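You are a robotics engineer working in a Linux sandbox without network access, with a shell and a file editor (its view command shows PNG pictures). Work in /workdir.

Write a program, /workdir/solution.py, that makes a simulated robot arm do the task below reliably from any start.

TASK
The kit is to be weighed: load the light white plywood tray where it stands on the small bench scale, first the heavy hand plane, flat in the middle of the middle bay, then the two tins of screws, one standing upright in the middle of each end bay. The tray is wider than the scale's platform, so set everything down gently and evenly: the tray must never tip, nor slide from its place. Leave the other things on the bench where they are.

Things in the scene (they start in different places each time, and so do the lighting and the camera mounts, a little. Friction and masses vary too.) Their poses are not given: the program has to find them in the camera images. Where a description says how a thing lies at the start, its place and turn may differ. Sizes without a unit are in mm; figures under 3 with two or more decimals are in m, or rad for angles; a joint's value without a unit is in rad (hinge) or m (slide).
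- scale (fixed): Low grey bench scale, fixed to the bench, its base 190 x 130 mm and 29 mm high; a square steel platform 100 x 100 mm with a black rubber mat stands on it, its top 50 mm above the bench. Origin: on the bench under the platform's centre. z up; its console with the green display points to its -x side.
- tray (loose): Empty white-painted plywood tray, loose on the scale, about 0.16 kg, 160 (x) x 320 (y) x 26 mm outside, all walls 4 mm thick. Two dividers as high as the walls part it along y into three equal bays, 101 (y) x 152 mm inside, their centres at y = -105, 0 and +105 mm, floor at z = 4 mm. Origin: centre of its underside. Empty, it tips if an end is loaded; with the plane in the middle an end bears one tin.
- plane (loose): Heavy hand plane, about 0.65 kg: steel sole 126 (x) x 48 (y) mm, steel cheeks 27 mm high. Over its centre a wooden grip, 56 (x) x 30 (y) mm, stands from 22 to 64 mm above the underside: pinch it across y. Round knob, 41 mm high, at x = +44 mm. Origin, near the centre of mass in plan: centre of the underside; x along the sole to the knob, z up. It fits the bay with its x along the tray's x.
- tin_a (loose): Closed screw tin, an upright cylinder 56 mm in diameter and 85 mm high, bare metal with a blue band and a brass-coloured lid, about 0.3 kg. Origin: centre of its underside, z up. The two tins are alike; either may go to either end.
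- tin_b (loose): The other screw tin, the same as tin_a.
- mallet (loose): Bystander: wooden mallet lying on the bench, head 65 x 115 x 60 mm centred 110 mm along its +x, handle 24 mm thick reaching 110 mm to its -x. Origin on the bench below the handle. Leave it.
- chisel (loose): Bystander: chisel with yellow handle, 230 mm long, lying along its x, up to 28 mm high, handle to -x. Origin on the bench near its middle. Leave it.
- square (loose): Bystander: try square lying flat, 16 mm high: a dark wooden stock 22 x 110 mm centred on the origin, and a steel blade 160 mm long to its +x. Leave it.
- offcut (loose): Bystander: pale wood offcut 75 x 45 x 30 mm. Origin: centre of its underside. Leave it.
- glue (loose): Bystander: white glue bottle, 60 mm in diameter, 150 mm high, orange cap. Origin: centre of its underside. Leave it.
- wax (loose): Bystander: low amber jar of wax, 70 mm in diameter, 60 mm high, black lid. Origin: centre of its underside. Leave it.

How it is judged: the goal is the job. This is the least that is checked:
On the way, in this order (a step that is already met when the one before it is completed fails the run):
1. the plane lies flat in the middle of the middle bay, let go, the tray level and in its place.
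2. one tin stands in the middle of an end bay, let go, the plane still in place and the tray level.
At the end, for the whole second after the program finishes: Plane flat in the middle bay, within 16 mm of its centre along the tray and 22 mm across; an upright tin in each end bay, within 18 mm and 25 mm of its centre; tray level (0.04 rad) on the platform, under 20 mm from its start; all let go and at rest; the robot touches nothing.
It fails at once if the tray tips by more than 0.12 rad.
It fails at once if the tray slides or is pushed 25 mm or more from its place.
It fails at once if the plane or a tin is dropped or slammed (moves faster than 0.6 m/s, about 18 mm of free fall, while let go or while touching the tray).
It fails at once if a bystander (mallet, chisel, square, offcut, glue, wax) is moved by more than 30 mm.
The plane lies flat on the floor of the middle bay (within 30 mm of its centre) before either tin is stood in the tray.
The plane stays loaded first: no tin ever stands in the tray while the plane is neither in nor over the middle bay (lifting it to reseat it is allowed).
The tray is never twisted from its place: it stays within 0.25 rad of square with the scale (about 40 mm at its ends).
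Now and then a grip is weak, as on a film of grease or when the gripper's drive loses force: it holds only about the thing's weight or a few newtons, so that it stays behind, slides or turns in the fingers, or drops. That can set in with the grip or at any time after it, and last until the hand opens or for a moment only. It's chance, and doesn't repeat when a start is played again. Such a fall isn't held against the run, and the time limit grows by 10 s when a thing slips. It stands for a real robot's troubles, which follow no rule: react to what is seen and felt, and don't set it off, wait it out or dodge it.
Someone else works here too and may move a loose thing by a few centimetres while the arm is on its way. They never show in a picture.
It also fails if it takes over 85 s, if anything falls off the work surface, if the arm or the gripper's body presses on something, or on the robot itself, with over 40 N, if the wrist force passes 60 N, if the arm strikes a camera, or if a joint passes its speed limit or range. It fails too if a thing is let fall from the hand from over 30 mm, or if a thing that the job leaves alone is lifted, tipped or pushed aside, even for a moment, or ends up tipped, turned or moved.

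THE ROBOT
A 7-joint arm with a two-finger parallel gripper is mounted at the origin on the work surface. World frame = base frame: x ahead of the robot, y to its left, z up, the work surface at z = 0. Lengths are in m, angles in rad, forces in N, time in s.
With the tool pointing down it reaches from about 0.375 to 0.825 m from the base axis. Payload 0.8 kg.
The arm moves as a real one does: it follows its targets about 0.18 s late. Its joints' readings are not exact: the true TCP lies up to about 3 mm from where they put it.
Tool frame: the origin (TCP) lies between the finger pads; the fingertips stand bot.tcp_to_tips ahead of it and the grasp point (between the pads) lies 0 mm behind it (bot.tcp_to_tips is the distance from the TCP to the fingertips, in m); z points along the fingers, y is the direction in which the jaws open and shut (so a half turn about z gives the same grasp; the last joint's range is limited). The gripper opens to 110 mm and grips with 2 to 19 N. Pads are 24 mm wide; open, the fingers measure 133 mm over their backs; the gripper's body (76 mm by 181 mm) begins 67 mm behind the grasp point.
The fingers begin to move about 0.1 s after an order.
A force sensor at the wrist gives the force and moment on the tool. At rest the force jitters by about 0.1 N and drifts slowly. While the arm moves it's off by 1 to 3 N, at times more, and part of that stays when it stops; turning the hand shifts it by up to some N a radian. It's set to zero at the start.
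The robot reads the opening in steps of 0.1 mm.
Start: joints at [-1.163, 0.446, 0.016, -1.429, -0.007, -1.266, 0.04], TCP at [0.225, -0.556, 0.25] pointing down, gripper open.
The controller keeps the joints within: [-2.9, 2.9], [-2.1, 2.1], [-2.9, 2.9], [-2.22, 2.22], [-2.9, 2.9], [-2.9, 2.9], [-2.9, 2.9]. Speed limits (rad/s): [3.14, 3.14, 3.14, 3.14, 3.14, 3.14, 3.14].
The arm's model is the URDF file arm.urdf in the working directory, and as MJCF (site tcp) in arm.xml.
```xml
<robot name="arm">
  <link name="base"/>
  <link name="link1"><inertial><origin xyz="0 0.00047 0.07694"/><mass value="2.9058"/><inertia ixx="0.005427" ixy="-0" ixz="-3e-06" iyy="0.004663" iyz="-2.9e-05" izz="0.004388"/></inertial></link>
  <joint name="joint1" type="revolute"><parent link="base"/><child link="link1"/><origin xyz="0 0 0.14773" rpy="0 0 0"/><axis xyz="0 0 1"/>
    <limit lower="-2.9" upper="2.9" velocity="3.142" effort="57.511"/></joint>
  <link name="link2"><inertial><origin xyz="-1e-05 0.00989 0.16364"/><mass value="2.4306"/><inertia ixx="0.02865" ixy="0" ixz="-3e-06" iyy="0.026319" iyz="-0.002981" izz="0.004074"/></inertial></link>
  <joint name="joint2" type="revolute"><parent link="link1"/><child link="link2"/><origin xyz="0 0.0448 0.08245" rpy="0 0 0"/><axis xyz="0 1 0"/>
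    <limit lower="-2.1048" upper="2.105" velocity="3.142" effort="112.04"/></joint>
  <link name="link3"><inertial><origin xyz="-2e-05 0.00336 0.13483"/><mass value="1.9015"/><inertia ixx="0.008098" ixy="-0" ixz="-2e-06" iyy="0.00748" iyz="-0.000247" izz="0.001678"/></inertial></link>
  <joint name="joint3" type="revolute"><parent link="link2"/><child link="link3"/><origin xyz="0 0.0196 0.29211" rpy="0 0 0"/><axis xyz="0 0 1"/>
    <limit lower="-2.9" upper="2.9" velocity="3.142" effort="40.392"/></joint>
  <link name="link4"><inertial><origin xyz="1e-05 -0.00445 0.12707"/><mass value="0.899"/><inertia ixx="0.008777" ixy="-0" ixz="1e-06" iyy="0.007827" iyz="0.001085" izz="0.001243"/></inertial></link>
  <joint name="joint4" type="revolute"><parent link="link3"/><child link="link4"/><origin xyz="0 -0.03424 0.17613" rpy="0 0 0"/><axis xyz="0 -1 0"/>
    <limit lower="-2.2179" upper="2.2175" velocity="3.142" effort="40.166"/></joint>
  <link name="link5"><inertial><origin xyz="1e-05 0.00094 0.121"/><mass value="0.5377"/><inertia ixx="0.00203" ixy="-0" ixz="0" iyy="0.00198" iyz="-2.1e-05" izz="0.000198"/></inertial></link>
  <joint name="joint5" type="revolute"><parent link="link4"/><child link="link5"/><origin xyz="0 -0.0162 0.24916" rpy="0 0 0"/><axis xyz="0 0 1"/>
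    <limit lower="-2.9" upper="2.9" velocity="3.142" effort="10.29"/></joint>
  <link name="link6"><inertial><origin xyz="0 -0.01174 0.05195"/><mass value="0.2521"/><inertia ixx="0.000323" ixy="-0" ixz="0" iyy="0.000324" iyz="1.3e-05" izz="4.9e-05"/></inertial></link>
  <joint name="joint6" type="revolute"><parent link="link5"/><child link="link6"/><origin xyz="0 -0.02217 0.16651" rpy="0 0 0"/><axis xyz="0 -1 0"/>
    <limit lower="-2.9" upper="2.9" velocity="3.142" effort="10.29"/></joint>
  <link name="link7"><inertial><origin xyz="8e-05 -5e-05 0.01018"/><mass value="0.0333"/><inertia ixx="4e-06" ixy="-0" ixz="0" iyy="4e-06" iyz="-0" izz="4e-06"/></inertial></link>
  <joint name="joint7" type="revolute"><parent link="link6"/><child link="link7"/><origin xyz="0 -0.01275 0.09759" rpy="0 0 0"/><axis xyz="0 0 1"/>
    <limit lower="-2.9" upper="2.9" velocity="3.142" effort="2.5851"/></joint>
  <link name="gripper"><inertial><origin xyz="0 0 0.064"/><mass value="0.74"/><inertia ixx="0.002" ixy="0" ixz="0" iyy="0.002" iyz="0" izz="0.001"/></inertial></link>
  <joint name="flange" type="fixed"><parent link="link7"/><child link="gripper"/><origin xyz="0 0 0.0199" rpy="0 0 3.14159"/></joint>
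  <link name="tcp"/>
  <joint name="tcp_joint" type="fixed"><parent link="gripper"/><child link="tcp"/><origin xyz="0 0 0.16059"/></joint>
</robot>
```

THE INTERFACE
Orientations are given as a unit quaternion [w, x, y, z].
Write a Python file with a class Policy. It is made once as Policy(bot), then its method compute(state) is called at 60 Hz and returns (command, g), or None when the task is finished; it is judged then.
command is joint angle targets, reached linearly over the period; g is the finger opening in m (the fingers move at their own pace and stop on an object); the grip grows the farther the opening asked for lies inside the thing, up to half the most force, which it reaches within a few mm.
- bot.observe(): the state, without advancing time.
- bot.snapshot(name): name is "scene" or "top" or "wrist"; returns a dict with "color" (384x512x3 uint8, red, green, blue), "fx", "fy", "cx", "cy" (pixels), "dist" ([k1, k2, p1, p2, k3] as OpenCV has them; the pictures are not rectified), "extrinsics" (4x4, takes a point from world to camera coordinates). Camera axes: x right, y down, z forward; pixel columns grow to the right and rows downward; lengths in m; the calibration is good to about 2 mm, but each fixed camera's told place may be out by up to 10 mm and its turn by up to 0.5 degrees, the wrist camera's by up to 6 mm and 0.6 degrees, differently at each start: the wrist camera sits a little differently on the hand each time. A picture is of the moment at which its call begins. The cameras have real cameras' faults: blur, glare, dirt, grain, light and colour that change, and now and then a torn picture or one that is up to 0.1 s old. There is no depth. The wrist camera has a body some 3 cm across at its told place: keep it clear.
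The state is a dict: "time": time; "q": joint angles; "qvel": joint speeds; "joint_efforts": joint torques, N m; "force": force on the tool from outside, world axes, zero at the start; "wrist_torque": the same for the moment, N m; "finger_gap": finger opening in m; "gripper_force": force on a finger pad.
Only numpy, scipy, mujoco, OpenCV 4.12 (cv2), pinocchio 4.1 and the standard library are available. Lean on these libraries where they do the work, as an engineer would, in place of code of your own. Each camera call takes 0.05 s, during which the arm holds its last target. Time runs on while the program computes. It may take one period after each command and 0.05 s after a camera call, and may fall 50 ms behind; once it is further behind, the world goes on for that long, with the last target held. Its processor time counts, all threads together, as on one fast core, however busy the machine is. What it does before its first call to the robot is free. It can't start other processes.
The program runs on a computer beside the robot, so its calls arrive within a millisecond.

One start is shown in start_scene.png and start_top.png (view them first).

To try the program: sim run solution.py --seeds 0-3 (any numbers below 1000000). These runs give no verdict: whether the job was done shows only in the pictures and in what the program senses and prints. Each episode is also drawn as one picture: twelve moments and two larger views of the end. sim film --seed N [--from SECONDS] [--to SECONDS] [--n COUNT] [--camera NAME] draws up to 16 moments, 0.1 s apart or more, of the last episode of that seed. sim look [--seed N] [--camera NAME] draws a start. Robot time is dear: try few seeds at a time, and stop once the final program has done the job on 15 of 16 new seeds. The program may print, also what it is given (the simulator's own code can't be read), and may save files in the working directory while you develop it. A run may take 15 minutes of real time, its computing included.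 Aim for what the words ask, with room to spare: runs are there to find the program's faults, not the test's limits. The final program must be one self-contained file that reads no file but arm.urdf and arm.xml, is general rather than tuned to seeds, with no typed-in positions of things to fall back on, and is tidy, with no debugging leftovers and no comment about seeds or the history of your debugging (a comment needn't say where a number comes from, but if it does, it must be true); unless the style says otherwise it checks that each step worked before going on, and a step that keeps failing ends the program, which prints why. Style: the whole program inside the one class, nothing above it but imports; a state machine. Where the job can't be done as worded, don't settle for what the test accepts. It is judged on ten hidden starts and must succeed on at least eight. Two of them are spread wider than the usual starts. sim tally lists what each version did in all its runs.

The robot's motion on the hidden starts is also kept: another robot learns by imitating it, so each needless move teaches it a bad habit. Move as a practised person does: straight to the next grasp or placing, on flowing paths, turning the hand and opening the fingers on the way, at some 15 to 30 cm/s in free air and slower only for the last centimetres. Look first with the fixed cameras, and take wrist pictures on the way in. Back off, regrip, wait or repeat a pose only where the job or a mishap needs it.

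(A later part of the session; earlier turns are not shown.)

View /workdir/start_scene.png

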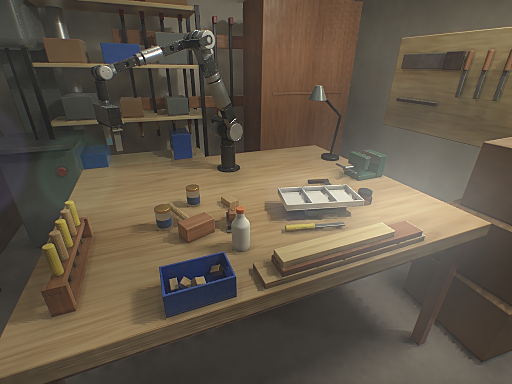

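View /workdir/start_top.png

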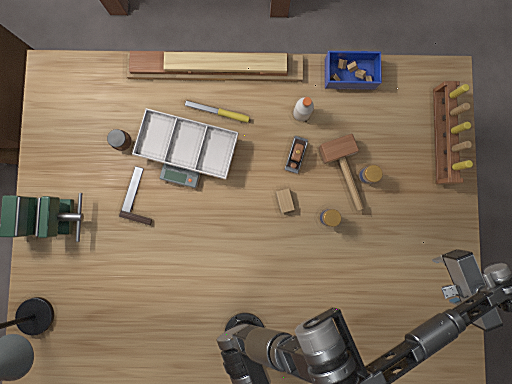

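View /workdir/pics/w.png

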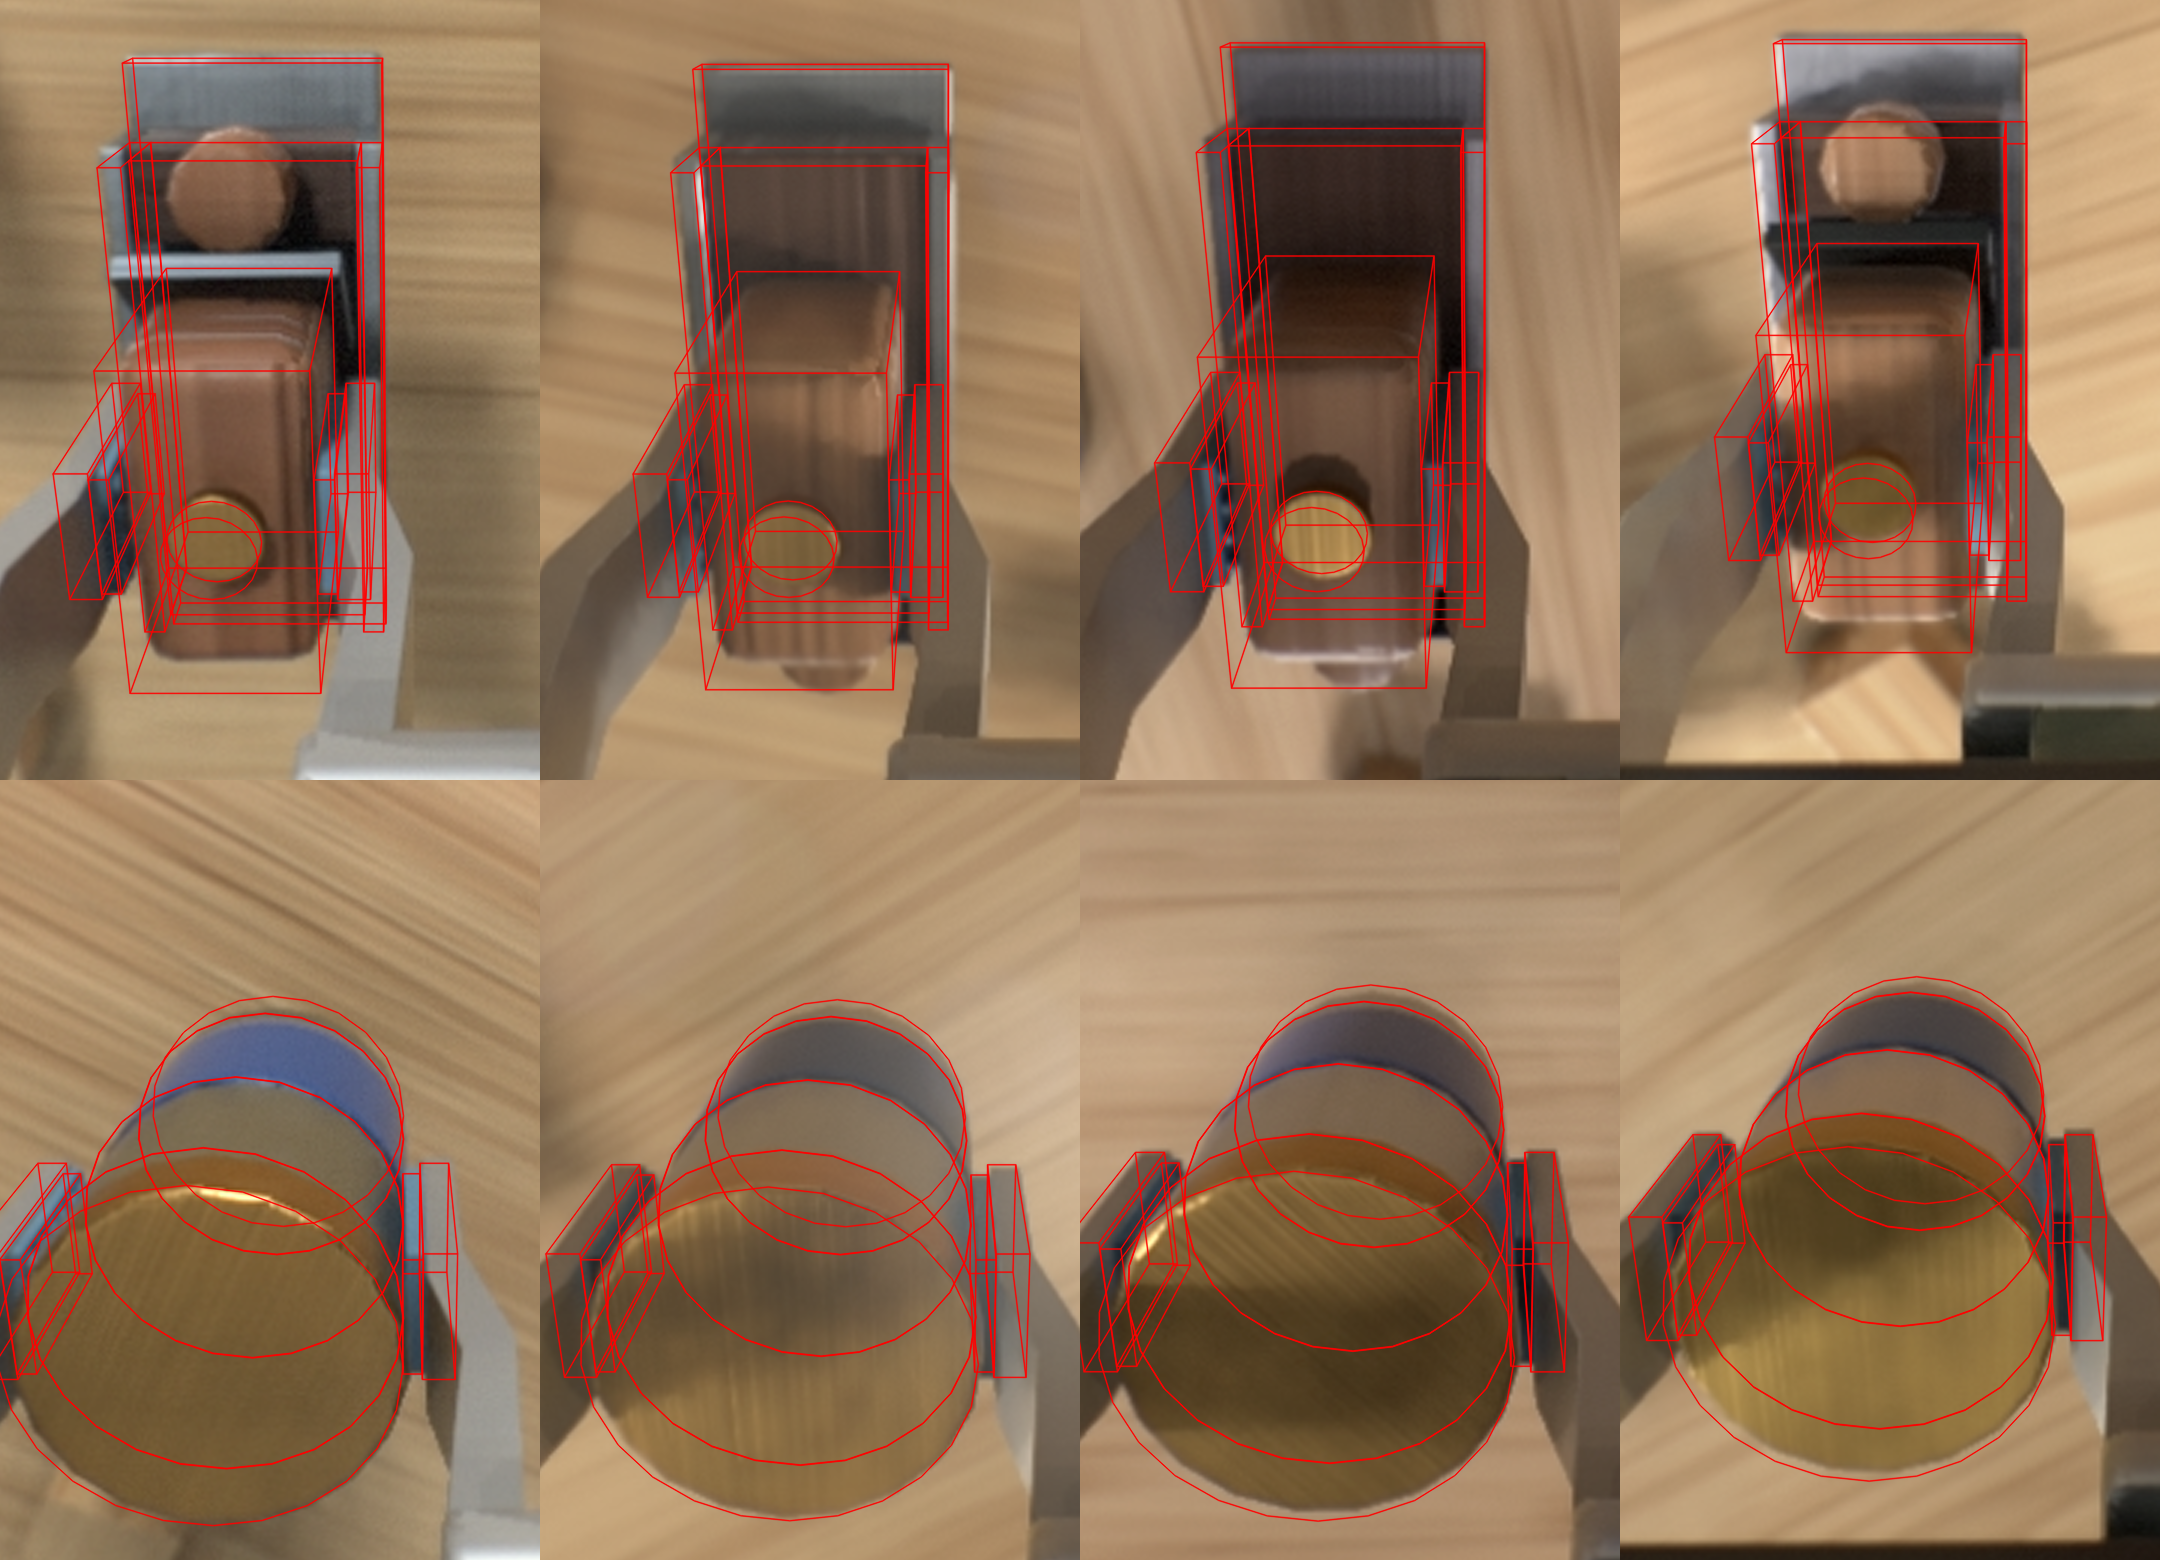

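```bash
cd /workdir; python - <<'E'
s=open('solution.py').read()
a=s.index("    def fit(self");b=s.index("    def sweep(")
s=s[:a]+'''    def fit(self, view, name, pose, reach, axes=None):
        """The best (pose, score) within about `reach` (x, y, z, turn) of a pose, coarse to fine.

        It is moved along `axes`, the world's by default, and turned about the third of them.
        """
        step, scores = np.array([.006, .006, .006, .05 if name == 'tray' else .12]), []
        counts = np.ceil(np.divide(reach, step) - 1e-6)
        if name in (*self.TINS, 'glue') and axes is None and pose[2, 2] > .99:
            counts[3] = 0
        pivot = np.eye(4)
        pivot[:3, :3] = np.eye(3) if axes is None else axes
        for rays, rounds, outline in ((13, 1, False), (26, 2, False), (52, 3, True)):
            template = self.template(view, name, pose, rays, outline)
            if template is None:
                return pose, 0.
            pivot[:3, 3], best = template[0].mean(0), np.zeros(4)
            for _ in range(rounds):
                grid = np.indices((2 * counts + 1).astype(int)).reshape(4, -1).T - counts
                moves = best + grid * step
                score = self.match(view, template, pivot, moves)
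                best, step, counts = moves[score.argmax()], step * .65, np.minimum(counts, 1)
            scores.append(score.max())
            pose = pivot @ self.frame((*best, 0)) @ np.linalg.inv(pivot) @ pose
        return pose, float(np.mean(scores[1:]))

'''+s[b:]
s=s.replace("(.006, .018, 0, .12), hand[:, [0, 2, 1, 3]])","(.012, .024, 0, .24), hand[:3, [0, 2, 1]])")
s=s.replace("""        pairs = moving[self.layout.contact.geom]
        return self.layout.contact.dist[pairs[:, 0] != pairs[:, 1]].min(initial=self.MARGIN)
""","""        pairs = {(a, b) for a, b in self.layout.contact.geom.tolist() if moving[a] != moving[b]}
        return min((mujoco.mj_geomDistance(self.world, self.layout, a, b, self.MARGIN, None)
                    for a, b in pairs), default=self.MARGIN)
""")
open('solution.py','w').write(s)
E
cat > dev/j.py <<'E'
from i import *
p=Policy(None);V={'plane':[],'tin':[]}
for s in(1,2,3,4):
    R=load(s)
    for n in('plane','tin_b'):
        for P in [P for P in R['P'] if P['held'] is not None and P['thing']==n][1::3]:
            v=viewof(p,R,P);V[n.split('_')[0]].append((v,dict(P['poses']),P['held'],n))
def ev(kind,shape,free=False):
    for n in(('plane',) if kind=='plane' else Policy.TINS):Policy.SHAPES[n]=shape
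    p=Policy(None);o=[]
    for v,poses,held,n in V[kind]:
        p.poses,p.held,p.thing=poses,held,n;H=v['hand']
        T,s=p.fit(v,n,H@held,(.012,.024,0,.24) if free else (.006,0,0,0),H[:3,[0,2,1]]);c=p.coordinates(np.linalg.inv(H)@T)
        o.append([c[0]*1e3,(c[2]-held[2,3])*1e3,np.degrees(c[4]),s*100])
    return np.array(o)
def plane(x):
    sz,il,iz,gx,gy,gz,tx,ty,sr,sh,cl,bx=x
    return [('steel',-63,63,-24,24,0,sz),('rosewood',-il,il,-20,20,sz,iz),('steel',-cl,cl,20,24,sz,27),('steel',-cl,cl,-24,-20,sz,27),('beech',-gx,gx,-gy,gy,22,gz),('beech',-tx,tx,-ty,ty,gz,64),('brass',sr,0,64,sh),('any',11,44,22,41),('any',11,-44,22,41)]
def tin(x):
    r,b0,b1,l0,rl,l1,rt=x
    return [('tinplate',r,0,0,b0),('blue',r,0,b0,b1),('tinplate',r,0,b1,l0),('brass',rl,0,l0,l1),('brass',rt,0,l1,85)]
for kind,f,x,st in(('tin',tin,[28,12,47,74,28,82,27],[.5,2,1,1,.5,1,.5]),('plane',plane,[7,48,22,27,15,58,25,13,7,66,48,0],[1,1,1,1,1,2,1,1,.5,1,2,0])):
    x=np.array(x,float);o=ev(kind,f(x),True);print(kind,o.mean(0),o.std(0));best=ev(kind,f(x))[:,3].mean()
    for it in range(3):
        for k in range(len(x)):
            for d in(-1,1):
                y=x.copy();y[k]+=d*st[k]
                if st[k]==0 or (kind=='tin' and y[5]>=85) or(kind=='plane' and (y[5]>=64 or y[9]<=64)):continue
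                sc=ev(kind,f(y))[:,3].mean()
                if sc>best+.03:best,x=sc,y;break
        o=ev(kind,f(x),True);print(x,best,o.mean(0),o.std(0))
    print(o.round(1).T)
E
OMP_NUM_THREADS=1 python dev/j.py
```

```text
tin [-3.029 -6.016 -0.163 79.718] [1.284 4.199 0.979 6.215]
[28.  14.  46.  73.  27.5 82.  26.5] 79.44968700408936 [-2.546 -5.284 -0.329 80.143] [1.208 3.796 1.037 6.877]
[27.5 14.  45.  72.  27.5 81.  26.5] 80.61968247095744 [-1.137 -3.865 -1.053 81.38 ] [0.975 2.976 1.191 6.436]
[27.5 14.  44.  71.  27.5 81.  26.5] 80.94728827476501 [-1.462 -5.089 -1.591 81.39 ] [1.42  3.157 0.97  6.652]
[[ -1.1  -1.2  -3.5  -1.3  -5.8  -1.   -2.1  -0.4  -0.9  -0.9  -1.7  -0.6  -1.   -0.2  -0.2]
 [ -3.5  -3.4 -12.7  -4.9 -12.4  -1.8  -6.8  -3.9  -3.8  -3.8  -5.9  -3.   -2.9  -3.2  -4.1]
 [ -1.9  -1.8  -4.   -2.6   0.6  -0.7  -1.6  -1.9  -1.5  -1.5  -1.6  -1.1  -0.7  -1.5  -2.4]
 [ 88.2  88.1  84.5  90.1  60.9  82.1  83.4  80.2  80.2  79.8  77.7  78.9  79.3  80.2  87.1]]
plane [ 0.433 -6.509 -4.927 81.572] [1.142 2.28  2.148 3.488]
[ 6. 49. 21. 26. 14. 56. 24. 12.  7. 65. 46.  0.] 81.05572305227581 [-0.07  -2.862 -1.625 82.193] [2.31  1.924 4.18  3.306]
[ 6. 49. 21. 25. 13. 56. 23. 11.  7. 66. 44.  0.] 81.85836641412033 [-0.129 -0.99   0.586 82.506] [1.08  2.08  2.063 3.219]
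[ 6.  49.  21.  25.  13.  56.  22.  11.   6.5 66.  42.   0. ] 82.25136116931313 [-0.275 -0.262  1.137 82.707] [0.834 1.597 1.18  3.339]
[[ 0.   0.2 -0.4  0.5 -0.6 -1.3 -1.1  0.4 -2.5 -0.6  0.3  1.   0.2 -0.7 -0.6 -0.   1.   0.1 -1. ]
 [-0.   1.  -0.4  0.3 -1.2 -1.9 -0.2 -2.  -0.3  1.6 -1.8 -1.1 -1.2 -1.5 -2.3 -1.4  1.5  2.1  3.8]
 [ 0.   0.8  0.8 -0.8  1.1  1.1  1.9 -0.7  1.9  1.   1.1  0.1  0.8  1.1  1.   1.   2.   2.7  4.7]
 [80.9 81.7 83.3 89.9 83.5 84.9 85.6 72.8 82.2 83.9 82.3 83.  81.3 81.4 86.1 83.9 79.  80.6 85.2]]
```

```bash
cd /workdir; cp solution.py dev/v1.py; python - <<'E'
s=open('solution.py').read()
def between(a,b,new):
    global s
    i=s.index(a);j=s.index(b,i);s=s[:i]+new+s[j:]
between('    A state machine.','    Things are found','''    A state machine. Each state is a generator that yields once per control period and
    returns the name of the next state:

        survey -> choose -> reach -> grip -> carry -> release -> choose ... -> finish
        a thing is dropped, missed or not where expected -> search -> choose
        a grip weakens soon after the lift -> carry (back to the bench) -> release -> choose

''')
between("    TIN = [","    SHAPES","""    TIN = [('tinplate', 27.5, 0, 0, 14), ('blue', 27.5, 0, 14, 45), ('tinplate', 27.5, 0, 45, 72),
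           ('brass', 27.5, 0, 72, 81), ('brass', 26.5, 0, 81, 85)]
""")
between("        'plane': [","        'tin_a'","""        'plane': [('steel', -63, 63, -24, 24, 0, 6), ('rosewood', -49, 49, -20, 20, 6, 22),
                  ('steel', -46, 46, 20, 24, 6, 27), ('steel', -46, 46, -24, -20, 6, 27),
                  ('beech', -25, 25, -13, 13, 22, 56), ('beech', -23, 23, -11, 11, 56, 64),
                  ('brass', 7, 0, 64, 66), ('any', 11, 44, 22, 41), ('any', 11, -44, 22, 41)],
""")
s=s.replace("('unseen', 38, 104, -42, 10, 120, 165)]}","('unseen', 38, 104, -42, 10, 120, 165), ('unseen', 45, 0, 200, 330)]}")
s=s.replace("('unseen', -38, 38, -91, 91, 67, 200)","('unseen', -38, 38, -91, 91, 67, 160)").replace("45, 0, 200, 330","45, 0, 160, 330")
between("    TINS = ","    def compute",'''    TINS = ('tin_a', 'tin_b')
    WIDTH = {'plane': .030, 'tin_a': .056, 'tin_b': .056}
    GRASP_HEIGHT = {'plane': .044, 'tin_a': .055, 'tin_b': .055}
    WEIGHT = {'plane': 6.4, 'tin_a': 2.9, 'tin_b': 2.9}
    PLATFORM, FLOOR, BAY_PITCH = .050, .004, .105
    CLUTTER = .060            # the height of what is passed over without being located
    MARGIN = .028             # room kept when passing over things
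    SPEED, CREEP, ACCEL = .27, .013, .7
    JOINT_SPEED = 1.8
    TURN_RADIUS = .15         # path length counted for a radian of hand turn
    GATE = .050               # the last stretch, entered only when lined up with what is seen
    OVERTRAVEL = .008         # how far below its expected rest a load is lowered to feel the floor
    FAIR_MATCH, GOOD_MATCH, SURE_MATCH = .45, .58, .75
    TRIES = 6
    PERIOD = 1 / 60
    FLIP = np.diag([1., -1, -1, 1])    # hand frame <-> tool frame

    def __init__(self, bot):
        cv2.setNumThreads(1)
        self.bot = bot
        self.arm = mujoco.MjModel.from_xml_path('arm.xml')
        self.arm_data = mujoco.MjData(self.arm)
        self.build_world()
        self.lens_maps = {}
        self.hand_eye = None          # (told, corrected) pose of the wrist camera on the hand
        self.poses = {}               # where the things that are not in the hand are believed to be
        self.homes = {}               # where each load last stood on the bench, and the tray's place
        self.sightings = {name: [] for name in self.SHAPES}    # recent poses from the wrist camera
        self.seen_at = -np.inf        # time of the last of them
        self.tries = dict.fromkeys(self.WIDTH, 0)
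        self.thing = None             # the load being dealt with
        self.bay = None               # its bay: -1, 0 or 1, or None for its home on the bench
        self.held = None              # its pose in the hand frame, while gripped
        self.slides = 0               # how often it has been seen to move in this grip
        self.now = self.q = self.target = self.opening = None
        self.velocity = np.zeros(5)
        self.forces = []
        self.state = self.survey()

''')
between("    def survey","    def give_up",'''    def survey(self):
        """Locate everything with the fixed cameras and check the wrist camera's mount."""
        for _ in range(self.TRIES):
            views = [self.look('top'), self.look('scene')]
            self.poses = {}
            for name in ('glue', *self.TINS, 'plane', 'tray', 'mallet'):
                pose = self.locate(name, views, [self.stances(name, self.PLATFORM * (name == 'tray'))])
                if pose is not None:
                    self.poses[name] = pose
            missing = [name for name in ('tray', *self.WIDTH) if name not in self.poses]
            if not missing:
                self.calibrate_wrist()
                return 'choose'
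            yield from self.wait(.3)
        return self.give_up(f'cannot find {", ".join(missing)}')

    def choose(self):
        """Take up the first part of the job that is not done."""
        yield from ()
        if 'tray' in self.homes and self.distance(self.poses['tray'], self.homes['tray']) > .02:
            return self.give_up('the tray has left its place')
        job = self.next_job()
        if job is None:
            return 'finish'
        self.thing, self.bay = job
        return 'reach' if self.may_try() else None

    def reach(self):
        """Bring the open fingers round the thing, following it with the wrist camera."""
        name, expected, start = self.thing, self.poses[self.thing], self.target.copy()
        choice = self.choose_grasp()
        if choice is None:
            return self.give_up(f'no room or reach to grasp {name}')
        grasp, opening, room = choice

        def goal():
            return self.coordinates(self.poses[name] @ grasp)

        def watch():
            view = self.look('wrist')
            if self.track(view, name, (.054, .054, 0, .36)):
                self.refresh(view, [other for other in self.on_bench() if other != name
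                                    and self.distance(self.poses[other], self.poses[name]) < .15])
                cramped = self.clearance(goal(), opening, ignore=name) < min(.01, room - .006)
                if self.steady(name) and (cramped or self.distance(self.poses[name], expected) > .035):
                    return 'it has moved'

        def check(remaining):
            if opening > self.opening or self.span(self.target - start) > .1 or remaining < .1:
                self.opening = opening
            if np.linalg.norm(self.felt()) > 8:
                return 'bumped into something'

        outcome = yield from self.travel(goal, check, watch, lambda: self.steady(name), opening)
        if outcome == 'arrived':
            return 'grip'
        self.report(f'reaching for {name}: {outcome}')
        if outcome == 'it has moved':
            return 'choose'
        self.halt()
        yield from self.rise(self.target[2] + .04)
        return 'search'

    def grip(self):
        """Close the fingers, check the width and force of the grip, and see how the thing sits."""
        name = self.thing
        yield from self.wait(.3, lambda: self.hand()[2, 3] < self.target[2] + .006)
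        self.opening = self.WIDTH[name] - .02
        yield from self.wait(.9, lambda: self.now['gripper_force'] > 7)
        if abs(self.now['finger_gap'] - self.WIDTH[name]) > .004 or self.now['gripper_force'] < 5:
            self.report(f'no firm grip on {name}')
            return 'search'
        self.halt()
        pose = self.poses.pop(name)
        if name not in self.homes or pose[2, 3] < .001:
            self.homes[name] = self.frame((*pose[:2, 3], 0, self.coordinates(pose)[3], 0))
        held = np.linalg.inv(self.hand()) @ pose
        self.held = self.frame((held[0, 3], 0, held[2, 3], 0, np.arctan2(held[0, 2], held[2, 2])))
        self.sightings[name], self.slides = [], 0
        yield
        held, score = self.fit_held(self.look('wrist'), (.006, 0, 0, 0))
        if score > self.GOOD_MATCH:
            self.held = held
        return 'carry'

    def carry(self):
        """Take the thing to its place and lower it until its weight is borne."""
        name, weight, slides = self.thing, self.WEIGHT[self.thing], self.slides
        turn = self.choose_placing()
        if turn is None and self.bay is not None:
            self.bay = None
            turn = self.choose_placing()
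        if turn is None:
            return self.give_up(f'no room or reach to set down {name}')
        doubt = .012 if slides else .006

        def goal():
            spot = self.destination() @ self.frame((0, 0, -self.OVERTRAVEL, turn, 0))
            return self.coordinates(spot @ np.linalg.inv(self.held))

        def height():
            return (self.hand() @ self.held)[2, 3] - self.destination()[2, 3]

        def watch():
            view = self.look('wrist')
            self.track(view, 'tray', (.03, .03, 0, .1))
            self.track_held(view)

        def check(remaining):
            if self.now['finger_gap'] < self.WIDTH[name] - .008:
                return 'slipped out of the fingers'
            landing, slid = remaining < self.GATE + .03, self.slides > slides
            if landing and self.felt()[2] > (.55 * weight if height() < doubt + .002 else weight + 2):
                return 'arrived'
            if not landing and self.bay is not None and (slid or self.now['gripper_force'] < 5):
                back = self.distance(self.hand(), self.homes[name])
                if back < min(.12, self.distance(self.hand(), self.destination())):
                    return 'is loose in the fingers, setting it back'
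                if slid:
                    return 'has shifted in the fingers'

        outcome = yield from self.travel(goal, check, watch, lambda: self.bay is None or self.steady('tray'),
                                         creep=self.OVERTRAVEL + doubt)
        if outcome == 'arrived':
            self.halt()
            if height() > .01:
                yield
                self.track_held(self.look('wrist'))
            if height() <= .01:
                return 'release'
            outcome = 'was stopped above its place'
        self.report(f'{name} {outcome}')
        if outcome == 'slipped out of the fingers':
            self.held = None
            return 'search'
        if outcome == 'is loose in the fingers, setting it back':
            self.bay = None
        elif outcome != 'has shifted in the fingers':
            if not self.may_try():
                return None
            self.sightings['tray'] = []
            yield from self.rise(self.target[2] + .06)
        return 'carry'

    def release(self):
        """Let go, look again at what is on the bench, and check where the thing stands."""
        name = self.thing
        x, y, _, yaw, _ = self.coordinates(self.hand() @ self.held)
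        self.poses[name], self.held = self.frame((x, y, self.destination()[2, 3], yaw, 0)), None
        self.opening = self.WIDTH[name] + .03
        yield
        if self.bay is not None:
            self.homes.setdefault('tray', self.poses['tray'])
            self.refresh(self.look('top'), self.on_bench())
        yield from self.wait(.8, lambda: self.now['finger_gap'] > self.WIDTH[name] + .012)
        if not self.confirm(name):
            self.report(f'{name} is not seen where it was let go')
            return 'search'
        if self.bay is not None:
            across, along = self.bay_offset(name, self.bay) * 1000
            self.report(f'{name} set down, {along:+.0f} mm along and {across:+.0f} mm across its bay')
        return 'choose'

    def search(self):
        """Open the hand and find the thing again, however it has come to rest."""
        name = self.thing
        self.opening = self.WIDTH[name] + .036
        self.poses.pop(name, None)
        self.sightings[name] = []
        yield from self.brake()
        yield from self.wait(.8, lambda: self.now['finger_gap'] > self.opening - .005)
        leans = (0, -.17, .17) if name == 'plane' else (0, np.pi / 2, .45, 1.15, 2)
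        groups = [self.stances(name, level, lean) for lean in leans for level in (0, self.PLATFORM + self.FLOOR)]
        for height in (.2, .26, .32, None):
            view = self.look('wrist')
            pose = self.locate(name, [view], groups, self.GOOD_MATCH)
            if pose is not None:
                self.refresh(view, self.on_bench())
                self.poses[name] = pose
                return 'choose'
            if height is not None:
                # The fixed cameras say where the wrist camera should look next.
                pose = self.locate(name, [self.look('top'), self.look('scene')], groups[:4])
                place = self.target[:2] if pose is None else pose[:2, 3]
                place = place * np.clip(np.hypot(*place), .4, .75) / np.hypot(*place)
                yield from self.travel(lambda: np.array([*place, height, self.target[3], 0]))
                yield from self.settle()
        return self.give_up(f'cannot find {name} lying in a way that it can be picked up')

    def finish(self):
        """Lift the hand clear and check that the last load has stayed in place."""
        yield from self.rise(self.target[2] + .08)
        if not self.confirm(self.thing):
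            return 'search' if self.may_try() else None
        if self.next_job():
            return 'choose'
        self.report('the tray is loaded')

    def may_try(self):
        self.tries[self.thing] += 1
        if self.tries[self.thing] > self.TRIES:
            self.give_up(f'{self.thing} is not loaded after {self.TRIES} tries')
        return self.tries[self.thing] <= self.TRIES

''')
between("    def bay_offset","    # ------------------------------------------------------------------ kinematics",'''    def destination(self):
        return self.homes[self.thing] if self.bay is None else self.bay_pose(self.bay)

    def bay_offset(self, name, bay):
        """A thing's offset from the middle of a bay: across and along the tray."""
        return (np.linalg.inv(self.bay_pose(bay)) @ self.poses[name])[:2, 3]

    def on_bench(self):
        return [name for name, pose in self.poses.items() if pose[2, 3] < .04]

    def in_bay(self, name, bay, within=(.08, .053)):
        return name not in self.on_bench() and all(abs(self.bay_offset(name, bay)) < within)

    def seated(self, name, bay):
        return self.in_bay(name, bay, (.014, .010)) and self.poses[name][2, 2] > .995

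    def next_job(self):
        """The next (thing, bay), or None. The far end is filled first: no tin passes over a tin."""
        if not self.seated('plane', 0):
            return 'plane', 0
        loose = [tin for tin in self.TINS if not (self.seated(tin, 1) or self.seated(tin, -1))]
        if not loose:
            return None
        tin = min(loose, key=lambda name: (name in self.on_bench(), name != self.thing,
                                           self.distance(self.poses[name], self.poses['tray'])))
        free = [bay for bay in (-1, 1) if not any(self.in_bay(o, bay) for o in self.TINS if o != tin)]
        return tin, max(free, key=lambda bay: (
            self.in_bay(tin, bay), self.distance(self.bay_pose(bay), self.poses[tin])))

    def stances(self, name, level, lean=0.):
        """A thing's poses at every turn, centred on the origin, leaning, and resting on a level."""
        half_length, height = (.028, .085) if name in self.TINS else (.063, 0)
        turns = [0] if name in (*self.TINS, 'glue') and not lean else np.arange(8) * np.pi / 8
        if name in self.TINS and lean:
            turns = np.arange(12) * np.pi / 6
        rest = level + half_length * abs(np.sin(lean)) - min(0, height * np.cos(lean))
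        pose = self.frame((-height / 2 * np.sin(lean), 0, rest, 0, lean))
        return [self.frame((0, 0, 0, turn, 0)) @ pose for turn in turns]

    def turns(self, pose, free):
        """Turns about a pose's z to try: any, starting from the hand's, or else the two square ones."""
        if free:
            return self.target[3] - self.coordinates(pose)[3] + np.arange(36) * np.pi / 18
        return 0, np.pi

    def choose_grasp(self):
        """(Hand in the thing's frame, opening, room): with room to spare and little turning.

        A fallen tin is taken with the hand leaning part of the way towards its lid, so that it
        can be stood up by leaning the hand the other way.
        """
        name, pose = self.thing, self.poses[self.thing]
        lean, options = self.coordinates(pose)[4], []
        shares = (.5, .33, .17) if abs(lean) > .5 else (1,)
        turns = self.turns(pose, name in self.TINS and abs(lean) < .01)
        for turn, share, spare in itertools.product(turns, shares, (.036, .02)):
            grasp = self.frame((0, 0, self.GRASP_HEIGHT[name], turn, (share - 1) * lean * np.cos(turn)))
            goal = self.coordinates(pose @ grasp)
            room = self.clearance(goal, self.WIDTH[name] + spare, ignore=name)
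            cost = self.turning(goal) + 150 * (self.MARGIN - room) + 100 * (.036 - spare) - 3 * share
            if room > 0:
                options.append((cost, goal, (grasp, self.WIDTH[name] + spare, room)))
        return self.cheapest(options)

    def choose_placing(self):
        """The thing's turn at its destination: with room to spare and little turning."""
        spot, options = self.destination(), []
        for turn in self.turns(spot, self.thing in self.TINS):
            goal = self.coordinates(spot @ self.frame((0, 0, 0, turn, 0)) @ np.linalg.inv(self.held))
            held, self.held = self.held, None
            room = self.clearance(goal, self.WIDTH[self.thing] + .03)
            self.held = held
            if room > 0:
                options.append((self.turning(goal) + 150 * max(0, .015 - room), goal, turn))
        return self.cheapest(options)

    def turning(self, goal):
        """The cost of a hand turn, and a little for ending with the wrist wound up."""
        return abs(goal[3] - self.target[3]) + .4 * abs(self.wrap(goal[3] - np.arctan2(goal[1], goal[0])))

    def cheapest(self, options):
        """Of (cost, hand pose, choice), the cheapest choice that the arm can reach smoothly."""
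        for _, goal, choice in sorted(options, key=lambda option: option[0]):
            start, above = self.target + (0, 0, .05, 0, 0), goal + (0, 0, .08, 0, 0)
            q = self.q
            for pose in [self.between(start, above, share) for share in np.linspace(0, 1, 12)] + [goal]:
                q, last = self.solve(pose, q), q
                if np.abs(self.hand(q) - self.frame(pose)).max() > .003 or np.abs(q - last).max() > .7:
                    break
            else:
                if np.abs(q).max() < 2.7:
                    return choice
        return None

    # ------------------------------------------------------------------ motion

    def travel(self, goal, check=None, watch=None, ready=None, opening=0., creep=0.):
        """Follow an arch to goal(), which may shift as watch() takes pictures on the way.

        The last GATE of it waits for ready(), and the last `creep` is taken slowly. Returns
        'arrived', 'cannot be lined up', or the first answer of watch() or check(path left).
        """
        start, aim = self.target.copy(), goal()
        length, share, height, limit = self.plan(start, aim, opening, creep, (self.GATE + .02) * bool(ready))
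        heading = np.r_[(aim - start)[:2] * share[1], height[1] - height[0]] / length[1]
        planned_z, done, speed = aim[2], 0., max(0, heading @ self.velocity[:3])
        self.forces = self.forces[-1:]
        self.now = self.bot.observe()
        clock = moved_at = self.now['time'] - self.PERIOD
        next_picture, joint_rate = clock + .1, 0
        while True:
            remaining = length[-1] - done
            if check and (outcome := check(remaining)):
                return outcome
            if clock - moved_at > (1.2 if remaining > 0 else .3 if creep else -1):
                self.velocity[:] = 0
                return 'cannot be lined up' if remaining > 0 else 'arrived'

            # The target is held during a picture, so it is sent half that time ahead first.
            picture = bool(watch) and self.now['time'] >= next_picture and remaining > creep + .012
            dt = np.clip(self.now['time'] + .025 * picture - clock, .001, .07)
            clock = self.now['time'] + .025 * picture

            error = goal() - aim
            error[3] = self.wrap(error[3])
            aim = aim + error * min(dt / .12, .15 * dt / (self.span(error) + 1e-9))
            allowed = np.interp(done, length, limit)
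            if joint_rate > self.JOINT_SPEED:
                allowed = min(allowed, speed * self.JOINT_SPEED / joint_rate)
            if ready and remaining > self.GATE - .012 and not (ready() and self.span(error) < .005):
                allowed = min(allowed, np.sqrt(2 * self.ACCEL * max(0, remaining - self.GATE)))
            speed = min(speed + self.ACCEL * dt, max(allowed, speed - 4 * self.ACCEL * dt))
            done += speed * dt
            if speed > 0 and remaining > 0:
                moved_at = clock

            part = np.interp(done, length, share)
            target = self.between(start, aim, part)
            target[2] = np.interp(done, length, height) + part * (aim[2] - planned_z)
            self.velocity, self.target, q = (target - self.target) / dt, target, self.q
            yield
            joint_rate = np.abs(self.q - q).max() / dt
            if picture:
                next_picture = self.now['time'] + .2
                if outcome := watch():
                    return outcome

    def plan(self, start, goal, opening, creep, descent):
        """A taut, rounded arch over what lies between two hand poses, ending in a vertical descent.

        Returns samples of path length, share of the way across, height and speed limit.
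        """
        across = max(self.span((goal - start) * [1, 1, 0, 1, 1]), .004)
        if across < .012 and (self.held is None or abs(start[2] - goal[2]) > .02):
            roof = [(across, start[2] + .3 * (goal[2] - start[2]))]
        else:
            hang = self.bot.tcp_to_tips if self.held is None else np.linalg.norm(self.held[:3, 3])
            points = [(0, -1), (across, -1)]
            for share in np.linspace(0, 1, int(across / .02) + 2):
                pose = self.between(start, goal, share)
                pose[2] = self.CLUTTER + self.MARGIN + hang
                while (room := self.clearance(pose, max(opening, self.opening))) < self.MARGIN - .002:
                    pose[2] += np.clip(self.MARGIN - room, .006, .02)
                points.append((share * across, max(pose[2], start[2] * (share == 0),
                                                   (goal[2] + descent) * (share == 1))))
            roof = np.array(points)[np.sort(ConvexHull(points).vertices)[2:]]
        corners = np.vstack([(0, start[2]), roof, (across, goal[2])])

        knots = np.r_[0, np.cumsum(np.linalg.norm(np.diff(corners, axis=0), axis=1))]
        even = np.linspace(0, knots[-1], int(knots[-1] / .002) + 3)
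        path = np.column_stack([np.interp(even, knots, column) for column in corners.T])
        path = np.pad(path, ((50, 50), (0, 0)), mode='reflect', reflect_type='odd')
        path = gaussian_filter1d(path, 12, axis=0)[50:-50]

        length = np.r_[0, np.cumsum(np.linalg.norm(np.diff(path, axis=0), axis=1))]
        bend = np.linalg.norm(np.gradient(np.gradient(path, length, axis=0), length, axis=0), axis=1)
        limit = np.minimum(self.SPEED, np.sqrt(1.5 * self.ACCEL / (bend + 1e-6)))
        last_speed = self.CREEP if creep else .03
        limit = np.minimum(limit, last_speed + 3.5 * np.maximum(0, length[-1] - creep - length))
        braking = limit ** 2 + 2 * self.ACCEL * length
        limit = np.sqrt(np.minimum.accumulate(braking[::-1])[::-1] - 2 * self.ACCEL * length)
        return length, path[:, 0] / across, path[:, 1], limit

    def rise(self, height):
        """Go straight up and come to rest."""
        goal = np.r_[self.target[:2], height, self.target[3:]]
        yield from self.travel(lambda: goal)
        yield from self.settle()

    def halt(self):
        """Stop at the height the hand is at, which trails its target."""
        self.target[2] = self.hand()[2, 3]
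        self.velocity[:] = 0

    def brake(self):
        while self.span(self.velocity) > .01:
            self.velocity *= .75
            self.target = self.target + self.velocity * self.PERIOD
            yield
        self.velocity[:] = 0

    def settle(self):
        yield from self.wait(.5, lambda: np.abs(self.now['qvel']).max() < .03)

    def wait(self, seconds, until=None):
        end = self.now['time'] + seconds
        while self.now['time'] < end and not (until and until()):
            yield

    def felt(self):
        """The change of wrist force within the last half second, which leaves out the sensor's drift."""
        return np.mean(self.forces[-2:], axis=0) - np.median(self.forces[:-8] or self.forces, axis=0)

''')
s=s.replace('''    def hand_frame(self, q):
        self.arm_data.qpos[:] = q''','''    def hand(self, q=None):
        """The hand frame at joint angles q, by default the measured ones."""
        self.arm_data.qpos[:] = self.now['q'] if q is None else q''')
s=s.replace("self.hand_frame(self.now['q'])","self.hand()").replace("self.hand_frame(","self.hand(")
s=s.replace('''    def template(self, view, name, pose, rays, outline=False):''','''    def template(self, view, others, name, pose, rays, outline=False):''')
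s=s.replace("self.arrange({**self.with_hand(view['hand']), name: pose}, view['gap'])","self.arrange({**others, name: pose}, view['gap'])")
s=s.replace("if score > self.GOOD_MATCH:\n                break\n        else:\n            seen = hand","if score > self.FAIR_MATCH:\n                break\n        else:\n            seen = hand")
s=s[:s.index("    def fit(self")]+'''    def fit(self, view, name, pose, reach, hinge=None):
        """The best (pose, score) within about `reach` (x, y, z, turn) of a pose, coarse to fine.

        It is moved along the world's axes and turned about the vertical, or else moved along
        the axes of the frame `hinge` and turned about its z.
        """
        step, scores = np.array([.006, .006, .006, .05 if name == 'tray' else .12]), []
        counts = np.ceil(np.divide(reach, step) - 1e-6)
        if name in (*self.TINS, 'glue') and hinge is None and pose[2, 2] > .99:
            counts[3] = 0
        for rays, rounds, outline in ((13, 1, False), (26, 2, False), (52, 3, True)):
            template = self.template(view, self.with_hand(view['hand']), name, pose, rays, outline)
            if template is None:
                return pose, 0.
            pivot = self.frame((*template[0].mean(0), 0, 0)) if hinge is None else hinge
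            best = np.zeros(4)
            for _ in range(rounds):
                moves = best + (np.indices((2 * counts + 1).astype(int)).reshape(4, -1).T - counts) * step
                score = self.match(view, template, pivot, moves)
                best, step, counts = moves[score.argmax()], step * .65, np.minimum(counts, 1)
            scores.append(score.max())
            pose = pivot @ self.frame((*best, 0)) @ np.linalg.inv(pivot) @ pose
        return pose, float(np.mean(scores[1:]))

    def sweep(self, view, name, stances, count):
        """The likeliest few poses of a thing, over all of the arm's reach that is in view."""
        pitch, level = {'tray': .03, 'mallet': .02}.get(name, .014), stances[0][2, 3]
        cells = np.mgrid[.1:.9:pitch, -.7:.7:pitch].reshape(2, -1).T
        points = np.c_[cells, np.full(len(cells), level + .03), np.ones(len(cells))]
        pixels = points @ view['project'].T
        half_image = np.array(view['image'].shape[1::-1]) / 2
        off_centre = np.abs(pixels[:, :2] / np.maximum(pixels[:, 2:], 1e-3) / half_image - 1).max(1)
        possible = (off_centre < 1) & (abs(np.hypot(*cells.T) - .6) < .3)
        under = {}
        for other, pose in self.poses.items():
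            if other != 'tray':
                possible &= np.linalg.norm(cells - pose[:2, 3], axis=1) > .045
            elif name in self.WIDTH:
                inside = (abs(points @ np.linalg.inv(pose).T)[:, :2] < (.07, .15)).all(1)
                in_tray = self.rest_level(name, stances[0]) > 0
                possible &= inside == in_tray
                under = {'tray': pose} if in_tray else {}
        if not possible.any():
            return []
        cells = cells[possible]
        centre = cells[off_centre[possible].argmin()]
        moves = np.c_[cells - centre, np.zeros((len(cells), 2))]
        scores = np.zeros((len(stances), len(cells)))
        for i, stance in enumerate(stances):
            template = self.template(view, under, name, self.frame((*centre, 0, 0, 0)) @ stance, 10)
            if template is not None:
                scores[i] = self.match(view, template, np.eye(4), moves)
        found = []
        while len(found) < count and scores.max() > .2:
            i, cell = np.unravel_index(scores.argmax(), scores.shape)
            found.append(self.frame((*cells[cell], 0, 0, 0)) @ stances[i])
            scores[:, np.linalg.norm(cells - cells[cell], axis=1) < .06] = 0
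        return found

    def locate(self, name, views, groups, least=FAIR_MATCH):
        """Find a thing in one of some groups of stances: each view proposes, all views judge."""
        best, best_score = None, least
        for view in views:
            for stances in groups:
                for guess in self.sweep(view, name, stances, 3):
                    pose, score = self.fit(view, name, guess, (.018, .018, 0, .24))
                    fits = [(pose, score) if other is view else self.fit(other, name, pose, (.042, .024, 0, .1))
                            for other in views]
                    scores = [score for _, score in fits]
                    # Leaning on something is the less likely way to rest.
                    score = (max(scores) + np.mean(scores)) / 2 - .03 * (abs(pose[2, 2]) % .999 > .01)
                    if score > best_score and not self.taken(name, pose):
                        best, best_score = fits[0][0] if scores[0] > .8 * max(scores) else pose, score
                    if best_score > self.SURE_MATCH:
                        break
            if best_score > self.GOOD_MATCH:
                break
        return best

    def taken(self, name, pose):
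        """Whether another thing is known to stand at this place."""
        return name != 'tray' and any(self.distance(pose, there) < .03
                                      for other, there in self.poses.items() if other not in (name, 'tray'))

    def refresh(self, view, names):
        """Follow things that may have been moved a little since they were last seen."""
        for name in names:
            seen, score = self.fit(view, name, self.poses[name], (.042, .042, 0, .12))
            if score > self.GOOD_MATCH and not self.taken(name, seen):
                self.poses[name] = seen

    def confirm(self, name):
        """Whether the wrist camera sees a thing close to where it is believed to be."""
        for _ in range(3):
            seen, score = self.fit(self.look('wrist'), name, self.poses[name], (.018, .018, 0, .12))
            if score > self.GOOD_MATCH:
                self.poses[name] = seen
                return True
        return False

    def track(self, view, name, reach):
        """Update a thing's pose to the middle one of its last sightings. Returns whether it was seen."""
        seen, score = self.fit(view, name, self.poses[name], reach)
        if score < (self.FAIR_MATCH if name == 'tray' else self.GOOD_MATCH) or self.taken(name, seen):
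            return False
        recent = self.sightings[name] = self.sightings[name][-4 if name == 'tray' else -2:] + [seen]
        self.poses[name] = min(recent[::-1], key=lambda pose: sum(self.distance(pose, o) for o in recent))
        self.seen_at = self.now['time']
        return True

    def steady(self, name):
        """Whether sightings agree on a thing's pose. For a load the latest must, and be fresh."""
        agree = [self.distance(self.poses[name], pose) < .005 for pose in self.sightings[name]]
        return sum(agree) >= 2 and (name == 'tray' or agree[-1] and self.now['time'] - self.seen_at < .5)

    def fit_held(self, view, reach):
        """The held thing's (pose in the hand, score). `reach` is forwards, up, 0, and about the jaws."""
        hand = view['hand']
        hinge = self.frame((*self.coordinates(hand)[:4], 0))[:, [0, 2, 1, 3]]
        seen, score = self.fit(view, self.thing, hand @ self.held, reach, hinge)
        return np.linalg.inv(hand) @ seen, score

    def track_held(self, view):
        """Follow the held thing if it has slid down or swung between the pads."""
        def shifted(held, score):
            change = np.linalg.inv(self.held) @ held
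            return score > self.GOOD_MATCH and (abs(change[2, 3]) > .007 or abs(change[0, 2]) > .12)

        if shifted(*self.fit_held(view, (0, .03, 0, .36))):
            held, score = self.fit_held(self.look('wrist'), (0, .036, 0, .48))
            if shifted(held, score):
                self.held = held
                self.slides += 1
'''
s=s.replace("in_tray = self.rest_level(name, stances[0]) > 0","in_tray = self.underside(name, stances[0]) > .04")
s=s.replace('''    def on_bench(self):
        return [name for name, pose in self.poses.items() if pose[2, 3] < .04]
''','''    def underside(self, name, pose):
        """The height of a thing's lowest point."""
        half_length, height = (.028, .085) if name in self.TINS else (.063, 0)
        return pose[2, 3] - half_length * np.hypot(*pose[2, :2]) + min(0, height * pose[2, 2])

    def on_bench(self):
        return [name for name, pose in self.poses.items() if self.underside(name, pose) < .04]
''')
between("        half_length, height = (.028, .085) if name in self.TINS else (.063, 0)\n        turns","    def turns",'''        pose = self.frame((-.0425 * np.sin(lean) * (name in self.TINS), 0, 0, 0, lean))
        pose[2, 3] = level - self.underside(name, pose)
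        if name in (*self.TINS, 'glue'):
            turns = np.arange(12 if lean else 1) * np.pi / 6
        else:
            turns = np.arange(8) * np.pi / 8
        return [self.frame((0, 0, 0, turn, 0)) @ pose for turn in turns]

''')
s=s.replace('''            held, self.held = self.held, None
            room = self.clearance(goal, self.WIDTH[self.thing] + .03)
            self.held = held
''','''            room = self.clearance(goal, self.WIDTH[self.thing] + .03, ignore=self.thing)
''')
open('solution.py','w').write(s)
l=open('dev/logger.py').read().replace("s.hand_frame(st['q'])","s.hand(st['q'])");open('dev/logger.py','w').write(l)
E
cat > dev/k.py <<'E'
from i import *
p=Policy(None)
for s in sys.argv[1:]:
    R=load(s);print('seed',s);rows=[];H={};held={}
    for P in R['P']:
        if P['name']!='wrist' or P['state']!='carry':continue
        v=viewof(p,R,P);n=P['thing']
        T,sc=p.fit(v,'tray',p.poses['tray'],(.03,.03,0,.1))
        if sc:rows.append((P['st']['time'],T,sc))
        key=(n,P['held'].tobytes())
        if key not in held:held[key]=p.fit_held(v,(.006,0,0,0))[0]
        p.held=held[key];h,sc=p.fit_held(v,(0,.03,0,.36));c=np.linalg.inv(p.held)@h;H.setdefault(key,[]).append([c[2,3]*1e3,c[0,2]*100,sc*100])
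    for k,v in H.items():print(' ',k[0],'x %.1f'%(held[k][0,3]*1e3),np.median(v,0).round(1),np.min(v,0).round(1),np.max(v,0).round(1))
    C=np.array([p.coordinates(r[1]) for r in rows]);m=np.median(C,0)
    print('  '+' | '.join('%.1f: %.0f %.0f %.1f s%.0f'%(r[0],*((c-m)[:2]*1e3),np.degrees(p.wrap(c[3]-m[3])),r[2]*100) for r,c in zip(rows,C)))
E
export OMP_NUM_THREADS=1; python dev/k.py 1 2 3 4; python dev/g.py
```

```text
seed 1
  plane x 0.0 [-0. -0. 82.] [-1.1 -3.  80.5] [ 1.1  1.8 90. ]
  tin_b x -1.6 [-1.3 -3.3 88.4] [-1.7 -3.7 86.7] [-0.4 -1.9 90.1]
  tin_a x -0.1 [-1.3 -2.5 87.7] [-25.3  -2.5  87.2] [-1.2 -1.2 87.7]
  tin_a x -0.0 [-1.3 -1.2 88.4] [-1.6 -4.  87.1] [-0.9 -0.7 90.3]
  5.3: 0 3 -4.1 s76 | 5.6: -1 -1 -0.0 s85 | 5.8: 0 -0 0.0 s85 | 6.0: 1 1 0.1 s82 | 11.7: -2 -1 0.4 s83 | 11.9: -0 0 -0.2 s76 | 12.1: -0 1 0.0 s80 | 12.3: 1 0 -0.2 s78 | 12.5: 2 0 0.0 s76 | 12.7: 3 0 -0.4 s62 | 24.4: -1 -1 0.1 s83 | 24.7: -0 -1 0.1 s83 | 24.9: 0 -0 -0.2 s82
seed 2
  plane x 0.0 [-1.2  1.9 83.2] [-2.3 -1.4 70.8] [ 1.3  6.8 85.2]
  tin_a x -0.7 [-2.2 -1.8 81.2] [-26.7  -3.2  80.2] [-2.2 -1.8 81.2]
  tin_a x 0.0 [-0.6 -1.4 82.1] [-1.3 -2.5 68.8] [ 0.7  2.7 88. ]
  tin_b x -0.0 [ 0.2 -0.  80.1] [-0.  -4.2 58.8] [ 0.8  5.2 84. ]
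  4.8: 2 2 -0.7 s81 | 5.0: -14 11 3.2 s82 | 5.3: -0 5 0.6 s81 | 5.5: 1 2 -0.8 s74 | 5.7: -8 5 -1.0 s77 | 5.9: 0 2 -0.3 s87 | 6.3: 0 0 -0.4 s87 | 6.6: 0 -1 -0.1 s87 | 6.8: 1 -1 0.2 s88 | 7.0: 1 -2 -0.0 s86 | 15.5: -9 1 -0.3 s81 | 15.7: -2 -1 0.1 s82 | 15.9: -2 -1 0.4 s86 | 16.1: 1 -1 0.2 s87 | 16.3: 2 -1 -0.2 s87 | 22.3: -3 -11 0.6 s71 | 22.5: -4 3 2.2 s87 | 22.7: -2 2 1.4 s77 | 22.9: 1 -0 0.0 s79
seed 3
  plane x 2.2 [-0.9  6.1 81.7] [-2.   3.5 78.9] [-0.   7.8 85.8]
  tin_a x -0.0 [-1.1 -1.3 81.5] [-2.6 -3.9 78. ] [-0.8 -0.7 87. ]
  tin_b x -0.7 [-1.7 -1.4 79.3] [-2.2 -4.1 77.2] [-1.3 -0.7 86.2]
  4.5: -4 22 1.5 s77 | 4.7: -2 4 0.2 s75 | 4.9: -3 0 1.2 s78 | 5.2: 0 2 0.1 s78 | 5.4: -0 2 0.8 s78 | 5.6: 0 0 -0.1 s84 | 5.8: 1 -1 -0.3 s85 | 6.0: 2 -0 -0.3 s84 | 6.3: 3 0 -0.4 s85 | 12.1: -21 19 6.5 s76 | 12.4: -8 32 2.6 s48 | 12.6: -1 -3 -0.4 s82 | 12.8: 1 -2 -0.3 s73 | 13.0: 4 -1 -0.4 s78 | 13.2: 4 -2 -0.4 s80 | 13.4: 4 -14 -0.4 s68 | 21.0: -4 -1 1.7 s78 | 21.2: -5 -5 2.3 s76 | 21.5: 1 0 0.0 s79
seed 4
  plane x 1.4 [ 0.4  2.1 80.3] [-0.   1.9 79.6] [ 2.1  7.8 86.5]
  tin_a x 1.1 [ 0.2 -1.3 81.6] [-1.  -4.  78.7] [ 0.7  0.  87.3]
  tin_b x -0.1 [-0.  -1.4 79.2] [-0.7 -2.9 77. ] [ 0.7  0.  87.8]
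  4.8: -3 -5 0.2 s83 | 5.0: -1 -2 0.4 s85 | 5.2: 0 -1 0.2 s86 | 5.5: 2 0 -0.1 s86 | 12.6: -6 -2 2.1 s86 | 12.8: 2 -0 0.0 s90 | 13.1: 3 0 -0.2 s86 | 13.3: 4 -0 -0.0 s81 | 20.2: -6 11 1.4 s81 | 20.4: -2 5 0.3 s85 | 20.6: -0 1 -0.0 s86 | 20.8: 0 0 -0.3 s86 | 21.1: 1 0 -0.3 s87
0 0.59  glue 0.77 0.77 tin_a 0.84 0.85 tin_b 0.85 0.85 plane 0.81 0.64 tray 0.84 0.48 mallet 0.69 0.50 [ 0.443 -0.621] [ 2.936 -0.781 -1.258]
1 0.53  glue 0.65 0.47 tin_a 0.77 0.84 tin_b 0.85 0.85 plane 0.81 0.72 tray 0.82 0.80 mallet 0.69 0.72 [ 0.414 -0.565] [ 1.704 -6.201 -1.644]
2 0.77  glue 0.78 0.78 tin_a 0.80 0.82 tin_b 0.82 0.86 plane 0.75 0.68 tray 0.88 0.66 mallet 0.40 0.62 [ 0.556 -0.536] [ 3.212 -1.297  0.457]
3 0.70  glue 0.77 0.62 tin_a 0.84 0.83 tin_b 0.80 0.77 plane 0.78 0.68 tray 0.82 0.43 mallet 0.63 0.73 [ 0.542 -0.503] [-0.723 -1.801 -2.536]
4 0.73  glue 0.76 0.76 tin_a 0.79 0.85 tin_b 0.85 0.86 plane 0.80 0.69 tray 0.86 0.60 mallet 0.53 0.67 [ 0.544 -0.507] [-1.564 -1.997  4.35 ]
5 0.55  glue 0.77 0.78 tin_a 0.79 0.85 tin_b 0.84 0.85 plane 0.83 0.58 tray 0.86 0.75 mallet 0.66 0.68 [ 0.555 -0.499] [-4.524 -0.673  3.006]
6 0.82  glue 0.79 0.65 tin_a 0.80 0.81 tin_b 0.68 0.56 plane 0.74 0.59 tray 0.83 0.49 mallet 0.47 0.68 [ 0.562 -0.465] [ 0.007 -0.001 -4.536]
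7 0.72  glue 0.78 0.75 tin_a 0.81 0.87 tin_b 0.67 0.75 plane 0.77 0.67 tray 0.87 0.69 mallet 0.44 0.70 [ 0.542 -0.515] [ 0.328 -3.423 -1.364]
8 0.90  glue 0.79 0.54 tin_a 0.83 0.79 tin_b 0.81 0.77 plane 0.79 0.58 tray 0.85 0.45 mallet 0.54 0.59 [ 0.523 -0.504] [ 0.687 -4.319 -1.069]
9 0.89  glue 0.72 0.67 tin_a 0.78 0.83 tin_b 0.74 0.84 plane 0.70 0.65 tray 0.72 0.66 mallet 0.33 0.68 [ 0.567 -0.46 ] [-0.347  0.14  -0.375]
10 0.77  glue 0.76 0.77 tin_a 0.70 0.86 tin_b 0.84 0.87 plane 0.80 0.67 tray 0.89 0.67 mallet 0.65 0.70 [ 0.523 -0.501] [ 3.262 -5.566  2.481]
11 0.81  glue 0.76 0.54 tin_a 0.84 0.87 tin_b 0.81 0.85 plane 0.73 0.70 tray 0.46 0.72 mallet 0.53 0.68 [ 0.602 -0.543] [ 3.97  -0.578  1.883]
```

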